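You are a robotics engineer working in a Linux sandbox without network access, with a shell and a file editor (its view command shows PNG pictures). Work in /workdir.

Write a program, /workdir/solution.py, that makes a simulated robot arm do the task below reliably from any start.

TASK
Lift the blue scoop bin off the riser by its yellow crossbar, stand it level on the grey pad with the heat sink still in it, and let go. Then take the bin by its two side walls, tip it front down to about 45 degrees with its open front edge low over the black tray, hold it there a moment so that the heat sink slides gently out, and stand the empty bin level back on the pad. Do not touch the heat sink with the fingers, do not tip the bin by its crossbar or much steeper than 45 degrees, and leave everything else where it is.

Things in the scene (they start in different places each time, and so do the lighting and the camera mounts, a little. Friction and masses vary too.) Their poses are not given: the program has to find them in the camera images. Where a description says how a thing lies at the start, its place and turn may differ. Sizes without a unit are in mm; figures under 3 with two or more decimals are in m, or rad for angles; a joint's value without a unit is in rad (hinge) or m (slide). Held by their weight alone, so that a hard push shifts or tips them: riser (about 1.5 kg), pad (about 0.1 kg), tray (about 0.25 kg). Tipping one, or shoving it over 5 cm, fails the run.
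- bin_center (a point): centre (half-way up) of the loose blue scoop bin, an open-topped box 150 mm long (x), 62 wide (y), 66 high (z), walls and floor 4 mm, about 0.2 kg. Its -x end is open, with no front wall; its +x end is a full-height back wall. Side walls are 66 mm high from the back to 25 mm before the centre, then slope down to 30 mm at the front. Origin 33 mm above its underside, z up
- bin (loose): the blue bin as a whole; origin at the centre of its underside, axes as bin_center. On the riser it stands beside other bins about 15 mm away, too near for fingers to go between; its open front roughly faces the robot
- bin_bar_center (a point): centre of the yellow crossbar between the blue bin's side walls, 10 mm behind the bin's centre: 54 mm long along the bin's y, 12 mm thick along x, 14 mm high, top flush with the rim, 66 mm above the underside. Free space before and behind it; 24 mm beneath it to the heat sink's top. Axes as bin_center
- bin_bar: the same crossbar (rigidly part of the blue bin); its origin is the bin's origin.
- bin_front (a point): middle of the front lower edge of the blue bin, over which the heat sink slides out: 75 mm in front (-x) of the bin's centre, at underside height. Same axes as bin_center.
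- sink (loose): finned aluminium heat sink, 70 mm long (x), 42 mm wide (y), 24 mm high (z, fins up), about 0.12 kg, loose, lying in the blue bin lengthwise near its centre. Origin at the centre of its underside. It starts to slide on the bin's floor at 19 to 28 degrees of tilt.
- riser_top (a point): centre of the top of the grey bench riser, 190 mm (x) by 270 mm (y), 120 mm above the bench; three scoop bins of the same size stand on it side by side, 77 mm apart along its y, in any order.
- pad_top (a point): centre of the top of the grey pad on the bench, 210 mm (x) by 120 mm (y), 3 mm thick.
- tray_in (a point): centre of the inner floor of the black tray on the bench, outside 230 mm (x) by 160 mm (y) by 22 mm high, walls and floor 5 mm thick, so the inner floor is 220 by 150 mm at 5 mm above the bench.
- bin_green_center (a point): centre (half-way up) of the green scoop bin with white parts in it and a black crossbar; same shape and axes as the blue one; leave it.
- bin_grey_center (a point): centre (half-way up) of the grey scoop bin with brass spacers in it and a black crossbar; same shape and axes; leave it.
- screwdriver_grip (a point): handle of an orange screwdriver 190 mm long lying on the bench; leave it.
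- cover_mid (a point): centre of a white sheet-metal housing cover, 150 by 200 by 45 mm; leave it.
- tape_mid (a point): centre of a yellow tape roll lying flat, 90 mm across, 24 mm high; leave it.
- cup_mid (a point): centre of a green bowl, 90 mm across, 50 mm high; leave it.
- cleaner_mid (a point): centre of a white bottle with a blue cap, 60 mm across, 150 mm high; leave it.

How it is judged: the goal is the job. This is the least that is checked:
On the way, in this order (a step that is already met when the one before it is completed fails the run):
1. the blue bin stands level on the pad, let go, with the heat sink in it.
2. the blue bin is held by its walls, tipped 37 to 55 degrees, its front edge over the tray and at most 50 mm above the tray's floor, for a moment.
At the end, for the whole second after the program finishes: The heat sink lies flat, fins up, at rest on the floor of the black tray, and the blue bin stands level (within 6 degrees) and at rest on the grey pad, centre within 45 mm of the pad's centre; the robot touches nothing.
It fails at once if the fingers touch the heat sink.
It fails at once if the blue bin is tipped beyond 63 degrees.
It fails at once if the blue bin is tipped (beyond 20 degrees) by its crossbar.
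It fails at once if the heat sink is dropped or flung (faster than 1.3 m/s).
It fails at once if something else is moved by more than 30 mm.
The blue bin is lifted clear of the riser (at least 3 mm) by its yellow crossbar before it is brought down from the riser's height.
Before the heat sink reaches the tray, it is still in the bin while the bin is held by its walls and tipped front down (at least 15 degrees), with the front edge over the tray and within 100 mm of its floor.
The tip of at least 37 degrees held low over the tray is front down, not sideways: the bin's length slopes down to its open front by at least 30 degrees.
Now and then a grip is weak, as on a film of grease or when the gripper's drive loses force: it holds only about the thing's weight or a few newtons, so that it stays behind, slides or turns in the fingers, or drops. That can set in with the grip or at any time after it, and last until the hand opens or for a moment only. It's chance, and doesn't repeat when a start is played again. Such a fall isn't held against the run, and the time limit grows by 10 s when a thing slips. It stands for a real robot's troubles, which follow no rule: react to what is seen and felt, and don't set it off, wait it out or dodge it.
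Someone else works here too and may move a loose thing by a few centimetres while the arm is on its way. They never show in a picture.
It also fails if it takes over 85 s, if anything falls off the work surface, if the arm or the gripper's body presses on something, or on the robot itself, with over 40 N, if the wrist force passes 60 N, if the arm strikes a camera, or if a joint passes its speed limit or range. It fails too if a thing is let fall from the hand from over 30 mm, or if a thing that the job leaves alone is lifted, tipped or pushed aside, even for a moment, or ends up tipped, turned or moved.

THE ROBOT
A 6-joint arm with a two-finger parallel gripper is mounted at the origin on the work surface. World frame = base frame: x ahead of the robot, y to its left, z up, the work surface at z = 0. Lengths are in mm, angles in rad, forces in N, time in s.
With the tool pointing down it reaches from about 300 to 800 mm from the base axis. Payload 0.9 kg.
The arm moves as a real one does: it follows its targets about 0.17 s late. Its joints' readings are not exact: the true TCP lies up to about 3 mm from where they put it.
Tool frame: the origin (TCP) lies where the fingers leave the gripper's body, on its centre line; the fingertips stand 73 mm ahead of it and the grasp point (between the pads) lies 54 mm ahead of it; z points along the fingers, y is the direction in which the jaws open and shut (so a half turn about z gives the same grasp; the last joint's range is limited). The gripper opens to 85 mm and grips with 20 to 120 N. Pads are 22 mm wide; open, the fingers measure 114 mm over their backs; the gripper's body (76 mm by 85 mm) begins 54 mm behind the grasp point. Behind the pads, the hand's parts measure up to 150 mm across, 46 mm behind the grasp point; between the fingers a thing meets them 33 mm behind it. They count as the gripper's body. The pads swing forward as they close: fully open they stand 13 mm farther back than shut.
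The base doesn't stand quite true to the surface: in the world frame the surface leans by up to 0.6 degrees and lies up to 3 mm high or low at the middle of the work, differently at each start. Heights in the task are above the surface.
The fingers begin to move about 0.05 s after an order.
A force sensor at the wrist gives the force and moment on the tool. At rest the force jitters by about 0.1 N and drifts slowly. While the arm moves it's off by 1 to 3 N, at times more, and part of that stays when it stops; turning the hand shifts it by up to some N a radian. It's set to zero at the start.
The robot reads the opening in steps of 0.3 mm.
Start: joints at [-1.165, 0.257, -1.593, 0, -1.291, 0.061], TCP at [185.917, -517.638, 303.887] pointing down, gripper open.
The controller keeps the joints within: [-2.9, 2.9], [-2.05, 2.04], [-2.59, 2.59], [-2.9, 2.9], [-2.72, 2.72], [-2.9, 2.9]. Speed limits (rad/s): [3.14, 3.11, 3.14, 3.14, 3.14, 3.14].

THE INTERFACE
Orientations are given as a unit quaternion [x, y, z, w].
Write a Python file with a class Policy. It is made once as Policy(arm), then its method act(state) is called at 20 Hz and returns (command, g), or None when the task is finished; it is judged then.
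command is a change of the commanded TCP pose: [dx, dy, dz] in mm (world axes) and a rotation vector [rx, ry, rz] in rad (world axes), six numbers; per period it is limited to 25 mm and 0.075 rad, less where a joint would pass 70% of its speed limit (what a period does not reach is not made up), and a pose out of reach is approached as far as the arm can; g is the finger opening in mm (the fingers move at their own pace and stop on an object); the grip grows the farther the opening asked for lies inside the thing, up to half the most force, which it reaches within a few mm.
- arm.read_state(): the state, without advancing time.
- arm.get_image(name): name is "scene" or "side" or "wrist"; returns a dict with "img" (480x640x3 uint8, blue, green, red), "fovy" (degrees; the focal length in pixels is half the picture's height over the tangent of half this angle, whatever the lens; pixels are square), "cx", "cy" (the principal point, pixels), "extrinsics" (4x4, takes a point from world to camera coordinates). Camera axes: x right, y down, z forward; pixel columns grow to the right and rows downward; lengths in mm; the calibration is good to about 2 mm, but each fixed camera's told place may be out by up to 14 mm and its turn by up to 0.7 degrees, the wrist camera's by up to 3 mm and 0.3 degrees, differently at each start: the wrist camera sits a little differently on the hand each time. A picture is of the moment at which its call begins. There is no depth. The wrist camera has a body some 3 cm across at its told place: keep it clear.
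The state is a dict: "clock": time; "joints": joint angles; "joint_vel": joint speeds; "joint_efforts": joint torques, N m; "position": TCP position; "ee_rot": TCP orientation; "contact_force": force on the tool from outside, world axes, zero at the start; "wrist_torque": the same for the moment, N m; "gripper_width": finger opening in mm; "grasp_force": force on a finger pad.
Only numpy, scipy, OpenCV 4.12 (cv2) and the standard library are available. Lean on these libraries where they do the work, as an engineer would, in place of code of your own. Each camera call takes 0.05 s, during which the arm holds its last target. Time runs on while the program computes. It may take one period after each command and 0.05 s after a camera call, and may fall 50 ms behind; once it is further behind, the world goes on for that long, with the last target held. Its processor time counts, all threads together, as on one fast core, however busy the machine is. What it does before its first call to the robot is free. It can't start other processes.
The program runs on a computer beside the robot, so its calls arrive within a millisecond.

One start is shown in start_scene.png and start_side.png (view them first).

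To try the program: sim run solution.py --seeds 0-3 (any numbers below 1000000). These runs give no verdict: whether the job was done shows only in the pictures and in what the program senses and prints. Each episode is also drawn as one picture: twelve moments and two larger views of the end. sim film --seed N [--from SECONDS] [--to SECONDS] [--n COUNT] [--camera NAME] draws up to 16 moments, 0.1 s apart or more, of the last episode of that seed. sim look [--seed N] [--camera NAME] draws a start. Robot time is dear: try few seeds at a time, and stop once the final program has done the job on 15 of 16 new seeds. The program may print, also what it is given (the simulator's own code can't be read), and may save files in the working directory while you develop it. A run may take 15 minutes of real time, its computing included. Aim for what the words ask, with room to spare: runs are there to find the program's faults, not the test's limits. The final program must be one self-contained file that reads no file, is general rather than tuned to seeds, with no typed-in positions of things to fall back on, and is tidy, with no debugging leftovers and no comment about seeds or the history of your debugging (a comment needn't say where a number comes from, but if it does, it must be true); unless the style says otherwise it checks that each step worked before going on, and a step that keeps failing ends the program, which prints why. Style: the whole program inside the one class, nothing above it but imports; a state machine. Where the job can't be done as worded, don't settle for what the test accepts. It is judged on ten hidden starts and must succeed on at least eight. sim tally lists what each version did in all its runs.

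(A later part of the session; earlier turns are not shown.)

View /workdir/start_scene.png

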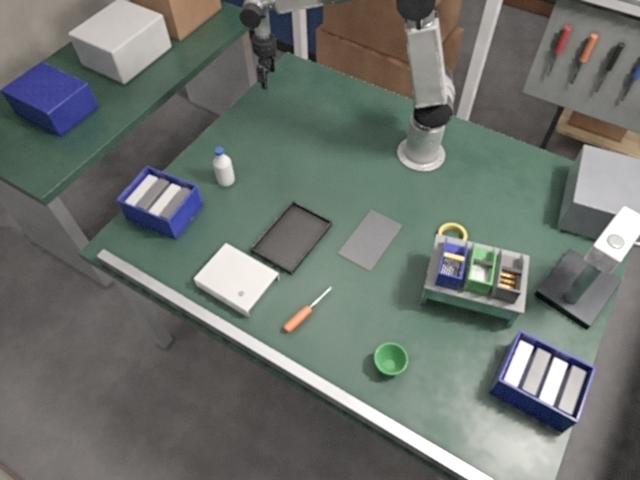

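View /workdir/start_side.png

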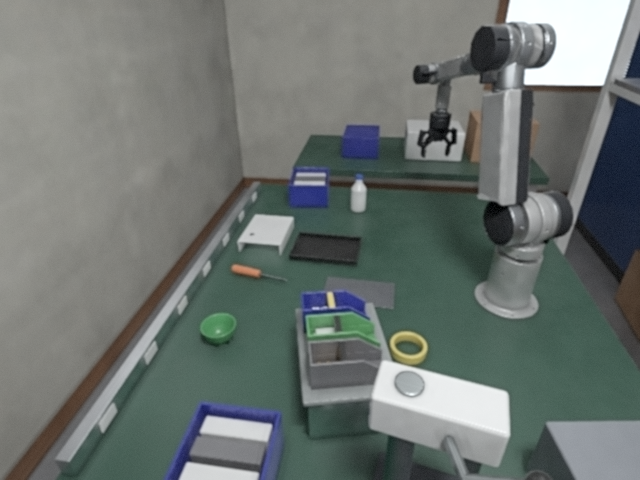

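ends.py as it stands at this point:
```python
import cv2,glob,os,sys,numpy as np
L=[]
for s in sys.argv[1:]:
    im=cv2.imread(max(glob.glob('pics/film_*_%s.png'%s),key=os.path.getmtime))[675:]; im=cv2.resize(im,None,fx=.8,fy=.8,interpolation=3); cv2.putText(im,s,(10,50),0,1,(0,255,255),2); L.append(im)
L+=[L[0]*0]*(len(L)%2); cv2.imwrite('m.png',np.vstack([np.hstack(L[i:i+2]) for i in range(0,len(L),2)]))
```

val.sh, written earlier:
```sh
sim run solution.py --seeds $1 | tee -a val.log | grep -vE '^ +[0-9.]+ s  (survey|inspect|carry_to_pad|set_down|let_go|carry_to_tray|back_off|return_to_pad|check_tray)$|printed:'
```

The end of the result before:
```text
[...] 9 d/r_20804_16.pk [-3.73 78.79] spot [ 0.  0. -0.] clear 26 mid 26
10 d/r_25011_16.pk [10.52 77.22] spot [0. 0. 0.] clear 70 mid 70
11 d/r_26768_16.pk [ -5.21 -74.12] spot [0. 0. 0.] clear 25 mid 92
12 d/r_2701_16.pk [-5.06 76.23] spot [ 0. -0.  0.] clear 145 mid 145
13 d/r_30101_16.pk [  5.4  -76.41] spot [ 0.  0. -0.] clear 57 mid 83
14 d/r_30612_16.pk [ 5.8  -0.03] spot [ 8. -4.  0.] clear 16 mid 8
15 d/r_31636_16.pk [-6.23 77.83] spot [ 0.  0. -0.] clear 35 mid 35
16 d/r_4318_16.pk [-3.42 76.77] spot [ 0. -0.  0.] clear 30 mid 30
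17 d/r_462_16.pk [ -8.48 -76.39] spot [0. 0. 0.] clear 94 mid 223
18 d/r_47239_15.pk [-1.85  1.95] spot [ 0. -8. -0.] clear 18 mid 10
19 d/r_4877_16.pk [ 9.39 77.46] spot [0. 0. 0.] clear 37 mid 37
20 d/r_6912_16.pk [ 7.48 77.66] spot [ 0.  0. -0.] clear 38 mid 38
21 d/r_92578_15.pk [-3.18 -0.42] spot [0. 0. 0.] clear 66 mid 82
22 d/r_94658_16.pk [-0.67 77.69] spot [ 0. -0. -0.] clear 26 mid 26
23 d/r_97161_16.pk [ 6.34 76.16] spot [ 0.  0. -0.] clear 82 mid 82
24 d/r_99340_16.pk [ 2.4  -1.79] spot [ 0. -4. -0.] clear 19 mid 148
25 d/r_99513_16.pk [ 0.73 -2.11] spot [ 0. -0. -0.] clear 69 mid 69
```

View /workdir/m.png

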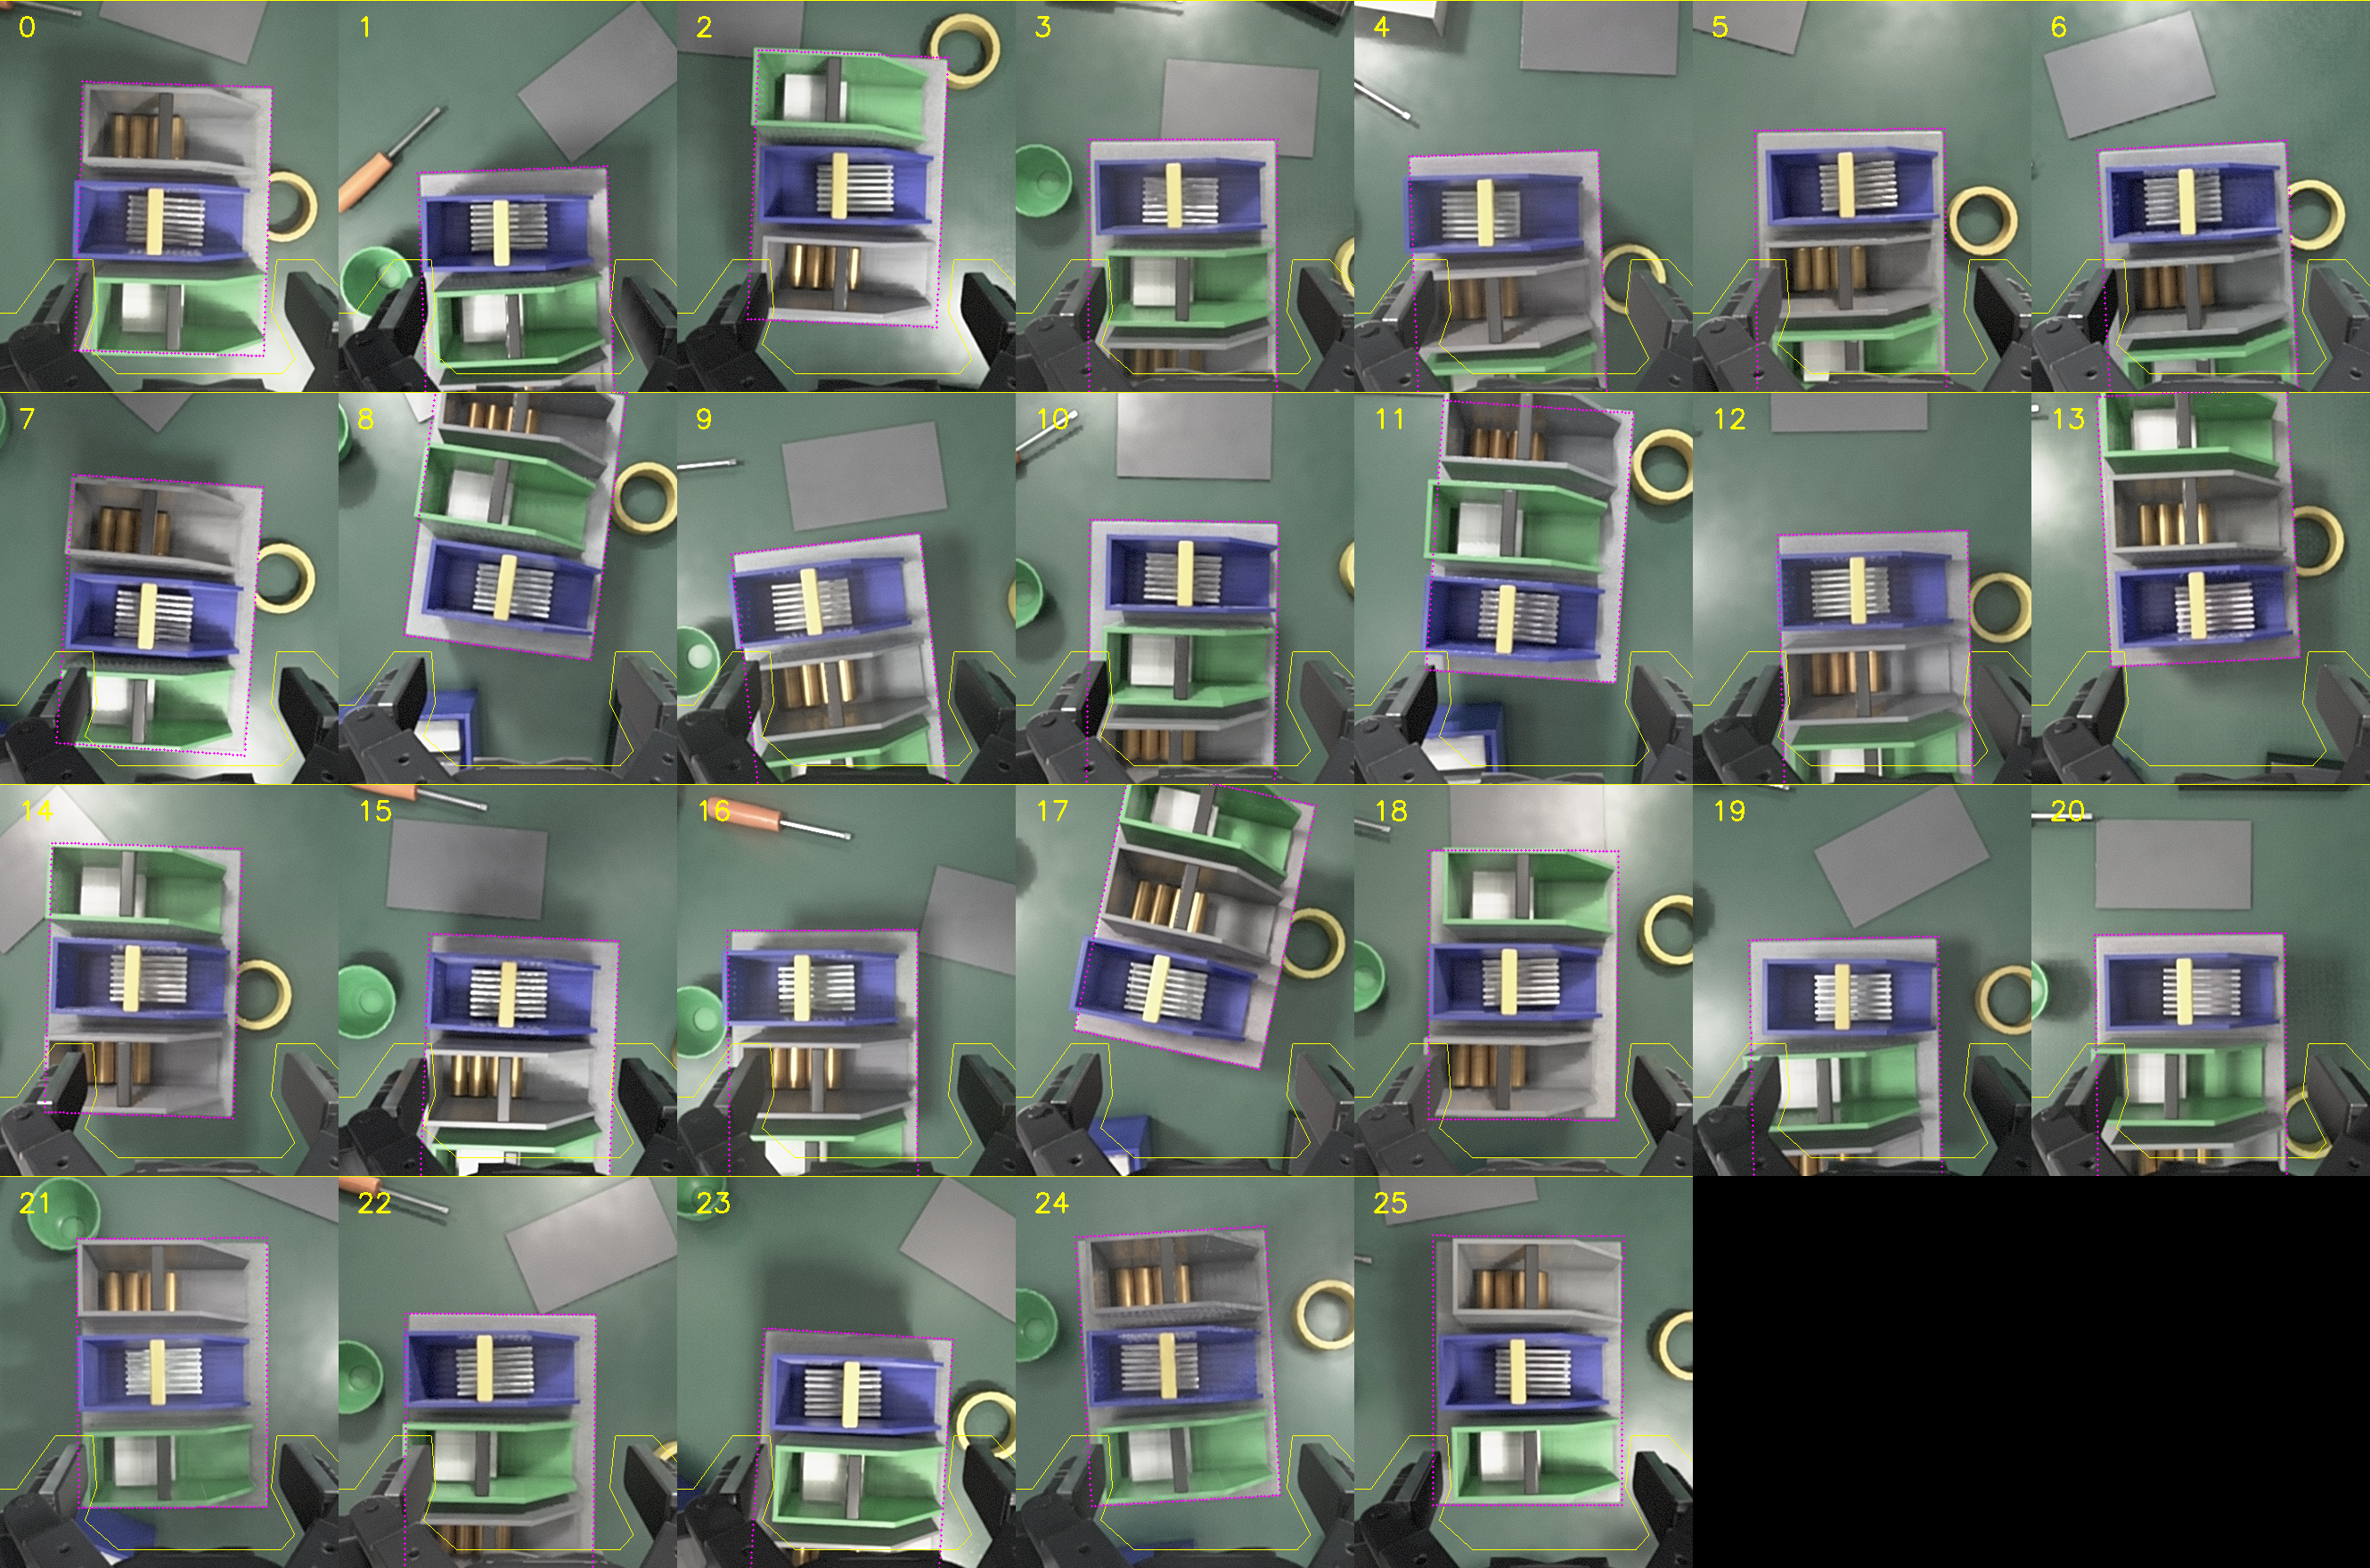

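```bash
cd /workdir && bash val.sh 201,323,332,81; sim tally | tail -1; python3 ends.py 201 323 332 81
```

View /workdir/m.png

```text
seed 201: ran (55.23 s, 1.43 s of it while the program computed)
  peaks (forces smoothed over 0.04 s; joint_speed as a share of its limit): {'wrist_N': 23.79, 'joint_speed': 0.43}
      7.6 s  grip_crossbar
     11.4 s  the bin has slipped by 8 mm
     11.4 s  the grip is not to be trusted
     11.4 s  put_back
     12.7 s  grip_crossbar
     16.1 s  the bin has slipped by 12 mm
     16.1 s  the grip is not to be trusted
     16.1 s  put_back
     16.9 s  grip_crossbar
     20.3 s  the bin has slipped by 3 mm
     29.6 s  grip_walls
     36.8 s  pour
     53.9 s  done: the heat sink lies in the tray, the bin stands on the pad
seed 323: ran (46.89 s, 1.54 s of it while the program computed)
  peaks (forces smoothed over 0.04 s; joint_speed as a share of its limit): {'wrist_N': 17.97, 'joint_speed': 0.47}
      7.4 s  grip_crossbar
     20.5 s  grip_walls
     27.8 s  pour
     29.6 s  the bin has slipped by 5 mm
     45.5 s  done: the heat sink lies in the tray, the bin stands on the pad
seed 332: ran (50.39 s, 1.59 s of it while the program computed)
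  peaks (forces smoothed over 0.04 s; joint_speed as a share of its limit): {'wrist_N': 17.79, 'joint_speed': 0.52}; upsets: ['pad was moved 22 mm at 15.3 s']
      9.1 s  grip_crossbar
     12.9 s  the bin has slipped by 3 mm
     16.1 s  the pad has been moved
     22.6 s  grip_walls
     30.7 s  pour
     49.0 s  done: the heat sink lies in the tray, the bin stands on the pad
seed 81: ran (50.18 s, 2.28 s of it while the program computed)
  peaks (forces smoothed over 0.04 s; joint_speed as a share of its limit): {'wrist_N': 22.15, 'joint_speed': 0.68}
      7.6 s  grip_crossbar
     21.6 s  grip_walls
     28.5 s  the bin has slipped by 11 mm
     29.8 s  pour
     48.8 s  done: the heat sink lies in the tray, the bin stands on the pad
seed 81 drawn, picture: /workdir/pics/film_78_81.png
seed 201 drawn, picture: /workdir/pics/film_78_201.png
seed 323 drawn, picture: /workdir/pics/film_78_323.png
seed 332 drawn, picture: /workdir/pics/film_78_332.png
4 run
version 21, solution.py as it stands: 4 runs, on seeds 81,201,323,332; peak wrist force 24 N, highest fall 3 mm, largest shift of a thing to be left alone 0 mm
```

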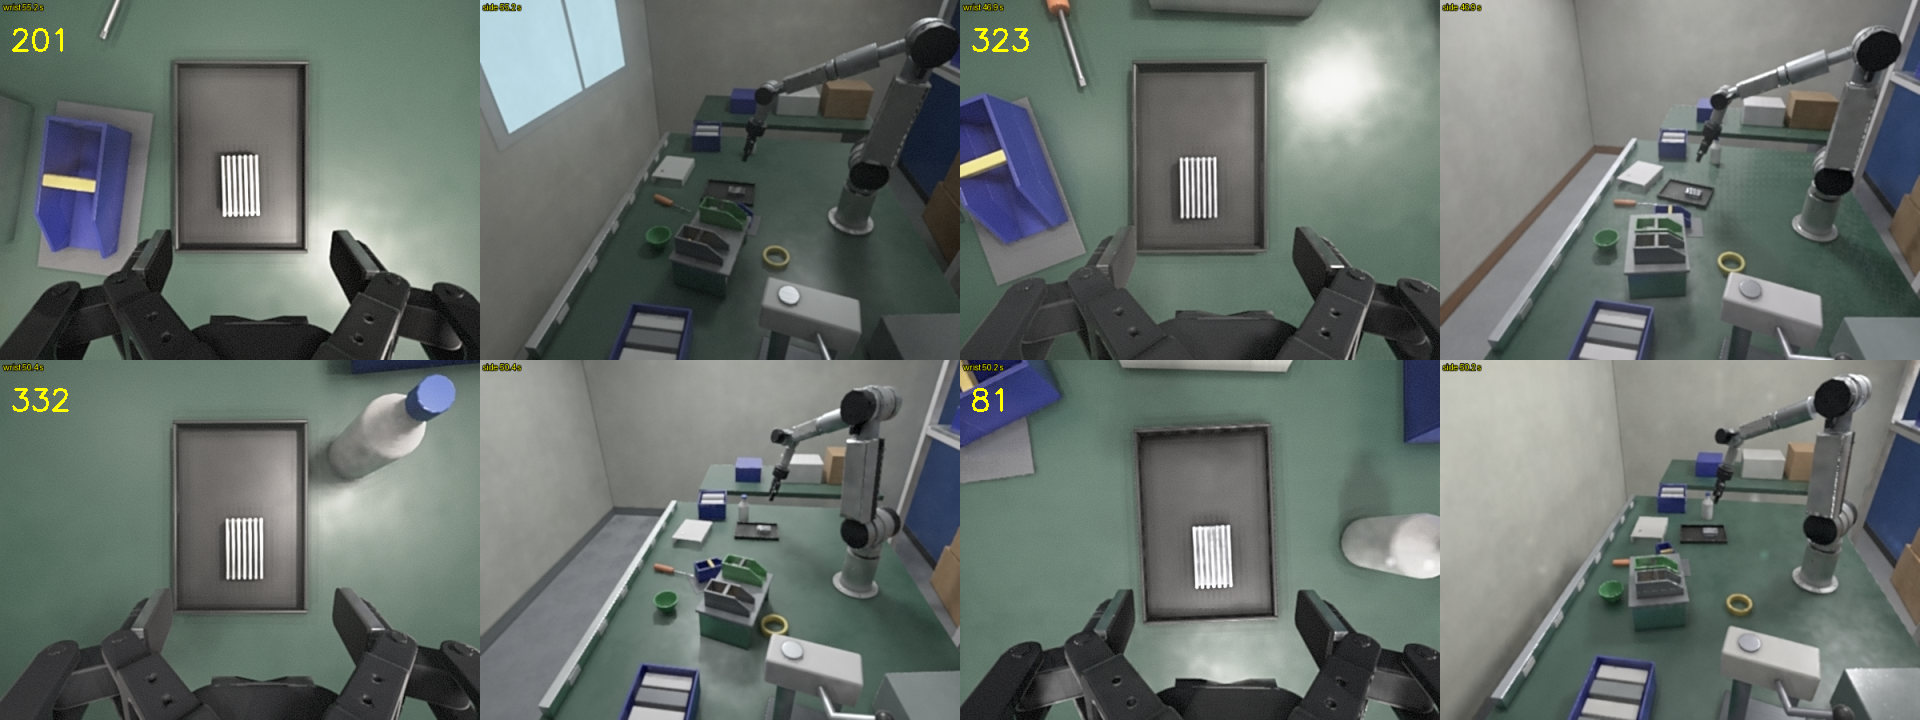

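```bash
cd /workdir && bash val.sh 400-407 | grep -v drawn; sim tally | tail -1; python3 ends.py 400 401 402 403 404 405 406 407
```

View /workdir/m.png

```text
seed 400: ran (46.45 s, 1.45 s of it while the program computed)
  peaks (forces smoothed over 0.04 s; joint_speed as a share of its limit): {'wrist_N': 10.24, 'joint_speed': 0.53}
      7.5 s  grip_crossbar
     20.6 s  grip_walls
     27.9 s  pour
     45.1 s  done: the heat sink lies in the tray, the bin stands on the pad
seed 401: ran (47.37 s, 1.57 s of it while the program computed)
  peaks (forces smoothed over 0.04 s; joint_speed as a share of its limit): {'wrist_N': 22.58, 'joint_speed': 0.57}; upsets: ['pad was moved 19 mm at 14.2 s']
      7.6 s  grip_crossbar
     15.0 s  the pad has been moved
     21.5 s  grip_walls
     28.8 s  pour
     46.0 s  done: the heat sink lies in the tray, the bin stands on the pad
seed 402: ran (47.57 s, 1.87 s of it while the program computed)
  peaks (forces smoothed over 0.04 s; joint_speed as a share of its limit): {'wrist_N': 19.93, 'joint_speed': 0.58}; upsets: ['pad was moved 20 mm at 13.4 s']
      7.7 s  grip_crossbar
     15.0 s  the pad has been moved
     21.4 s  grip_walls
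     28.9 s  pour
     46.2 s  done: the heat sink lies in the tray, the bin stands on the pad
seed 403: ran (48.32 s, 1.87 s of it while the program computed)
  peaks (forces smoothed over 0.04 s; joint_speed as a share of its limit): {'wrist_N': 17.08, 'joint_speed': 0.54}; upsets: ['pad was moved 28 mm at 14.0 s']
      7.8 s  grip_crossbar
     15.0 s  the pad has been moved
     21.5 s  grip_walls
     29.3 s  pour
     47.0 s  done: the heat sink lies in the tray, the bin stands on the pad
seed 404: ran (45.95 s, 1.45 s of it while the program computed)
  peaks (forces smoothed over 0.04 s; joint_speed as a share of its limit): {'wrist_N': 18.68, 'joint_speed': 0.54}; upsets: ['pad was moved 27 mm at 12.7 s']
      6.6 s  grip_crossbar
     13.5 s  the pad has been moved
     20.0 s  grip_walls
     27.3 s  pour
     44.6 s  done: the heat sink lies in the tray, the bin stands on the pad
seed 405: ran (47.93 s, 1.43 s of it while the program computed)
  peaks (forces smoothed over 0.04 s; joint_speed as a share of its limit): {'wrist_N': 16.38, 'joint_speed': 0.56}
      7.8 s  grip_crossbar
     21.2 s  grip_walls
     28.9 s  pour
     46.6 s  done: the heat sink lies in the tray, the bin stands on the pad
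seed 406: ran (48.36 s, 1.56 s of it while the program computed)
  peaks (forces smoothed over 0.04 s; joint_speed as a share of its limit): {'wrist_N': 17.02, 'joint_speed': 0.49}
      8.0 s  grip_crossbar
     21.5 s  grip_walls
     29.2 s  pour
     47.0 s  done: the heat sink lies in the tray, the bin stands on the pad
seed 407: ran (46.41 s, 1.51 s of it while the program computed)
  peaks (forces smoothed over 0.04 s; joint_speed as a share of its limit): {'wrist_N': 21.93, 'joint_speed': 0.57}
      7.1 s  grip_crossbar
     20.8 s  grip_walls
     27.9 s  pour
     45.1 s  done: the heat sink lies in the tray, the bin stands on the pad
8 run
version 21, solution.py as it stands: 12 runs, on seeds 81,201,323,332,400-407; peak wrist force 24 N, highest fall 4 mm, largest shift of a thing to be left alone 0 mm
```

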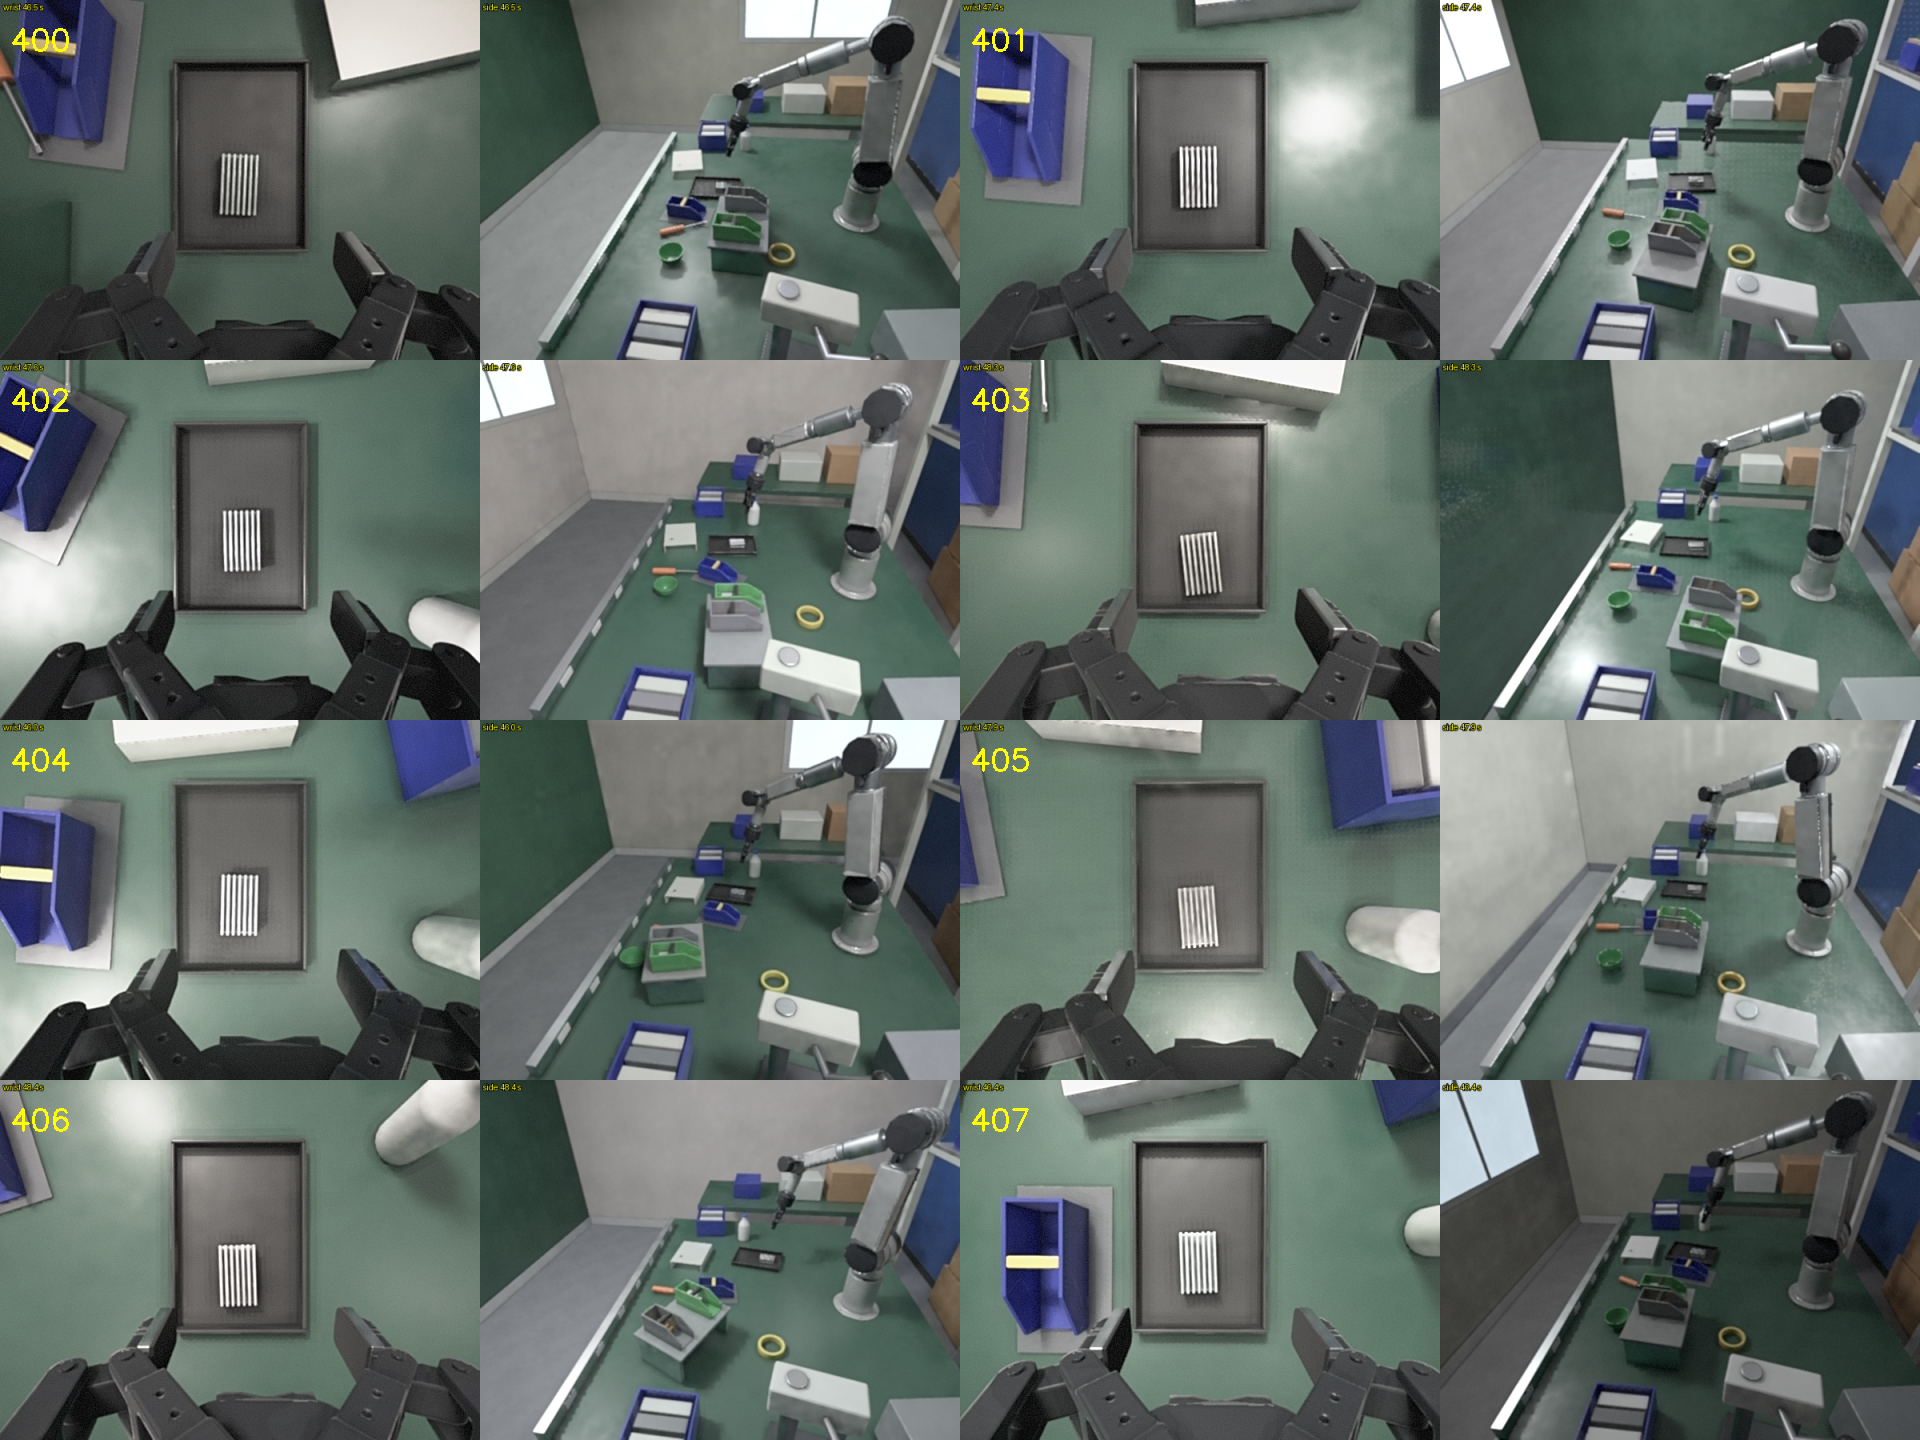

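```bash
cd /workdir && bash val.sh 408-415 | grep -v drawn; sim tally | tail -1; python3 ends.py 408 409 410 411 412 413 414 415; awk 'length>100' solution.py | wc -l; grep -niE 'seed|debug|open\(' solution.py
```

View /workdir/m.png

```text
seed 408: ran (47.49 s, 2.04 s of it while the program computed)
  peaks (forces smoothed over 0.04 s; joint_speed as a share of its limit): {'wrist_N': 20.63, 'joint_speed': 0.46}; upsets: ['pad was moved 26 mm at 5.7 s']
      8.4 s  grip_crossbar
     15.5 s  the pad has been moved
     22.0 s  grip_walls
     29.2 s  pour
     46.1 s  done: the heat sink lies in the tray, the bin stands on the pad
seed 409: ran (46.26 s, 1.96 s of it while the program computed)
  peaks (forces smoothed over 0.04 s; joint_speed as a share of its limit): {'wrist_N': 20.2, 'joint_speed': 0.67}
      7.5 s  grip_crossbar
     20.9 s  grip_walls
     28.1 s  pour
     44.9 s  done: the heat sink lies in the tray, the bin stands on the pad
seed 410: ran (46.32 s, 1.77 s of it while the program computed)
  peaks (forces smoothed over 0.04 s; joint_speed as a share of its limit): {'wrist_N': 18.84, 'joint_speed': 0.6}
      7.3 s  grip_crossbar
     20.5 s  grip_walls
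     27.9 s  pour
     45.0 s  done: the heat sink lies in the tray, the bin stands on the pad
seed 411: ran (47.06 s, 1.91 s of it while the program computed)
  peaks (forces smoothed over 0.04 s; joint_speed as a share of its limit): {'wrist_N': 22.78, 'joint_speed': 0.56}; upsets: ['pad was moved 29 mm at 13.4 s']
      7.1 s  grip_crossbar
     11.0 s  the bin has slipped by 3 mm
     14.2 s  the pad has been moved
     20.7 s  grip_walls
     28.2 s  pour
     45.7 s  done: the heat sink lies in the tray, the bin stands on the pad
seed 412: ran (47.63 s, 1.97 s of it while the program computed)
  peaks (forces smoothed over 0.04 s; joint_speed as a share of its limit): {'wrist_N': 24.16, 'joint_speed': 0.61}
      7.3 s  grip_crossbar
     20.8 s  grip_walls
     28.5 s  pour
     46.3 s  done: the heat sink lies in the tray, the bin stands on the pad
seed 413: ran (47.68 s, 2.08 s of it while the program computed)
  peaks (forces smoothed over 0.04 s; joint_speed as a share of its limit): {'wrist_N': 20.13, 'joint_speed': 0.56}; upsets: ['pad was moved 29 mm at 14.7 s']
      8.1 s  grip_crossbar
     15.5 s  the pad has been moved
     21.9 s  grip_walls
     29.3 s  pour
     46.3 s  done: the heat sink lies in the tray, the bin stands on the pad
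seed 414: ran (48.24 s, 1.84 s of it while the program computed)
  peaks (forces smoothed over 0.04 s; joint_speed as a share of its limit): {'wrist_N': 20.76, 'joint_speed': 0.53}
      8.2 s  grip_crossbar
     12.0 s  the bin has slipped by 3 mm
     22.3 s  grip_walls
     29.7 s  pour
     46.9 s  done: the heat sink lies in the tray, the bin stands on the pad
seed 415: ran (48.38 s, 1.93 s of it while the program computed)
  peaks (forces smoothed over 0.04 s; joint_speed as a share of its limit): {'wrist_N': 23.04, 'joint_speed': 0.48}
      8.1 s  grip_crossbar
     21.3 s  grip_walls
     29.1 s  pour
     30.6 s  the bin has slipped by 5 mm
     47.0 s  done: the heat sink lies in the tray, the bin stands on the pad
8 run
version 21, solution.py as it stands: 20 runs, on seeds 81,201,323,332,400-415; peak wrist force 24 N, highest fall 4 mm, largest shift of a thing to be left alone 0 mm
0
```

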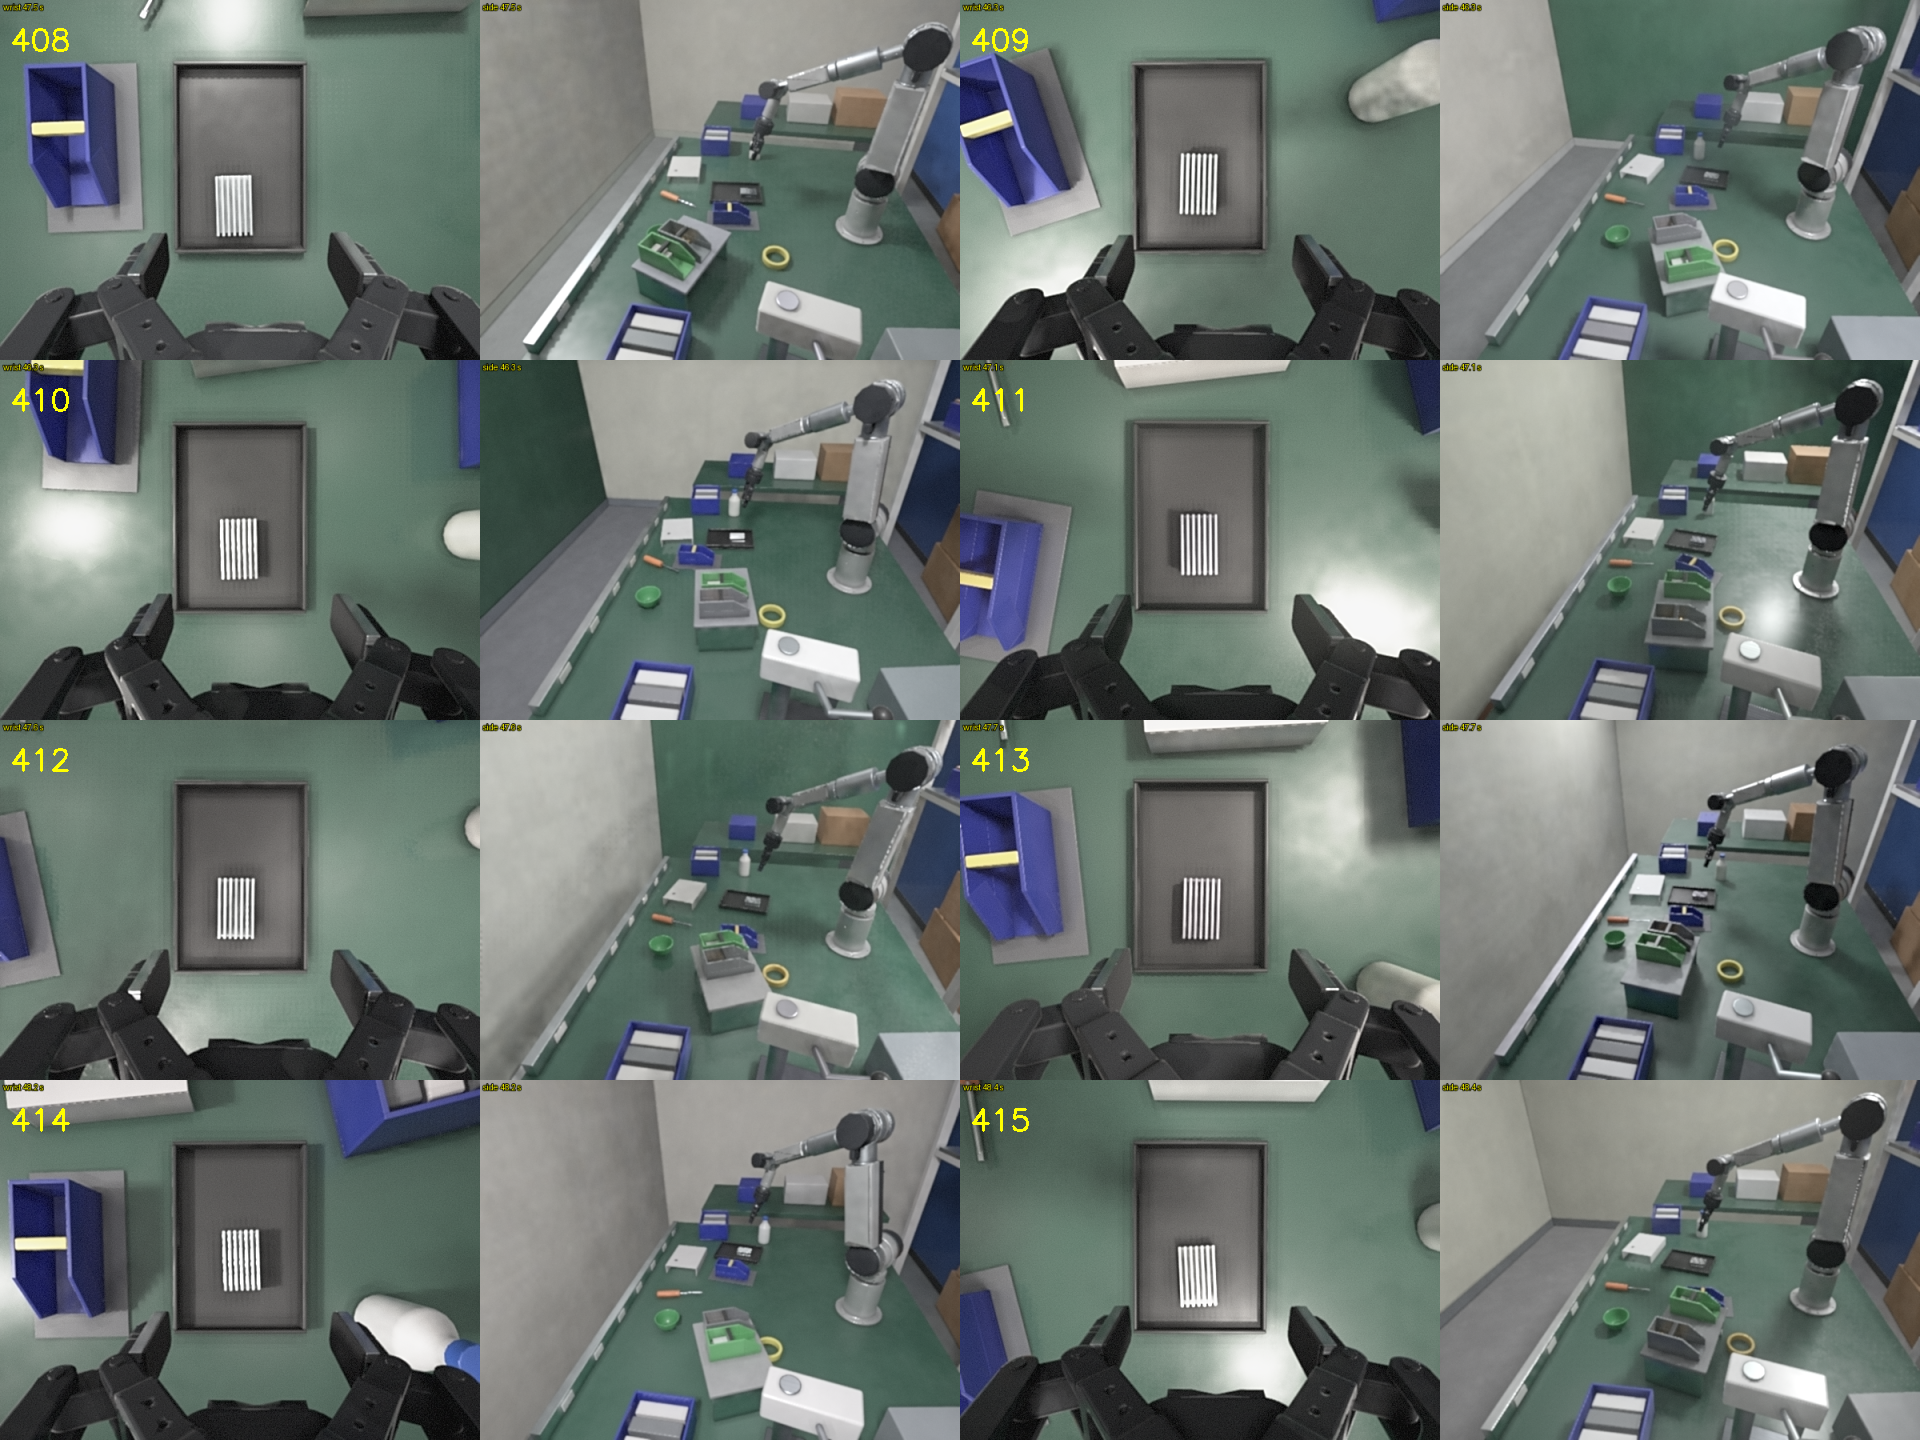

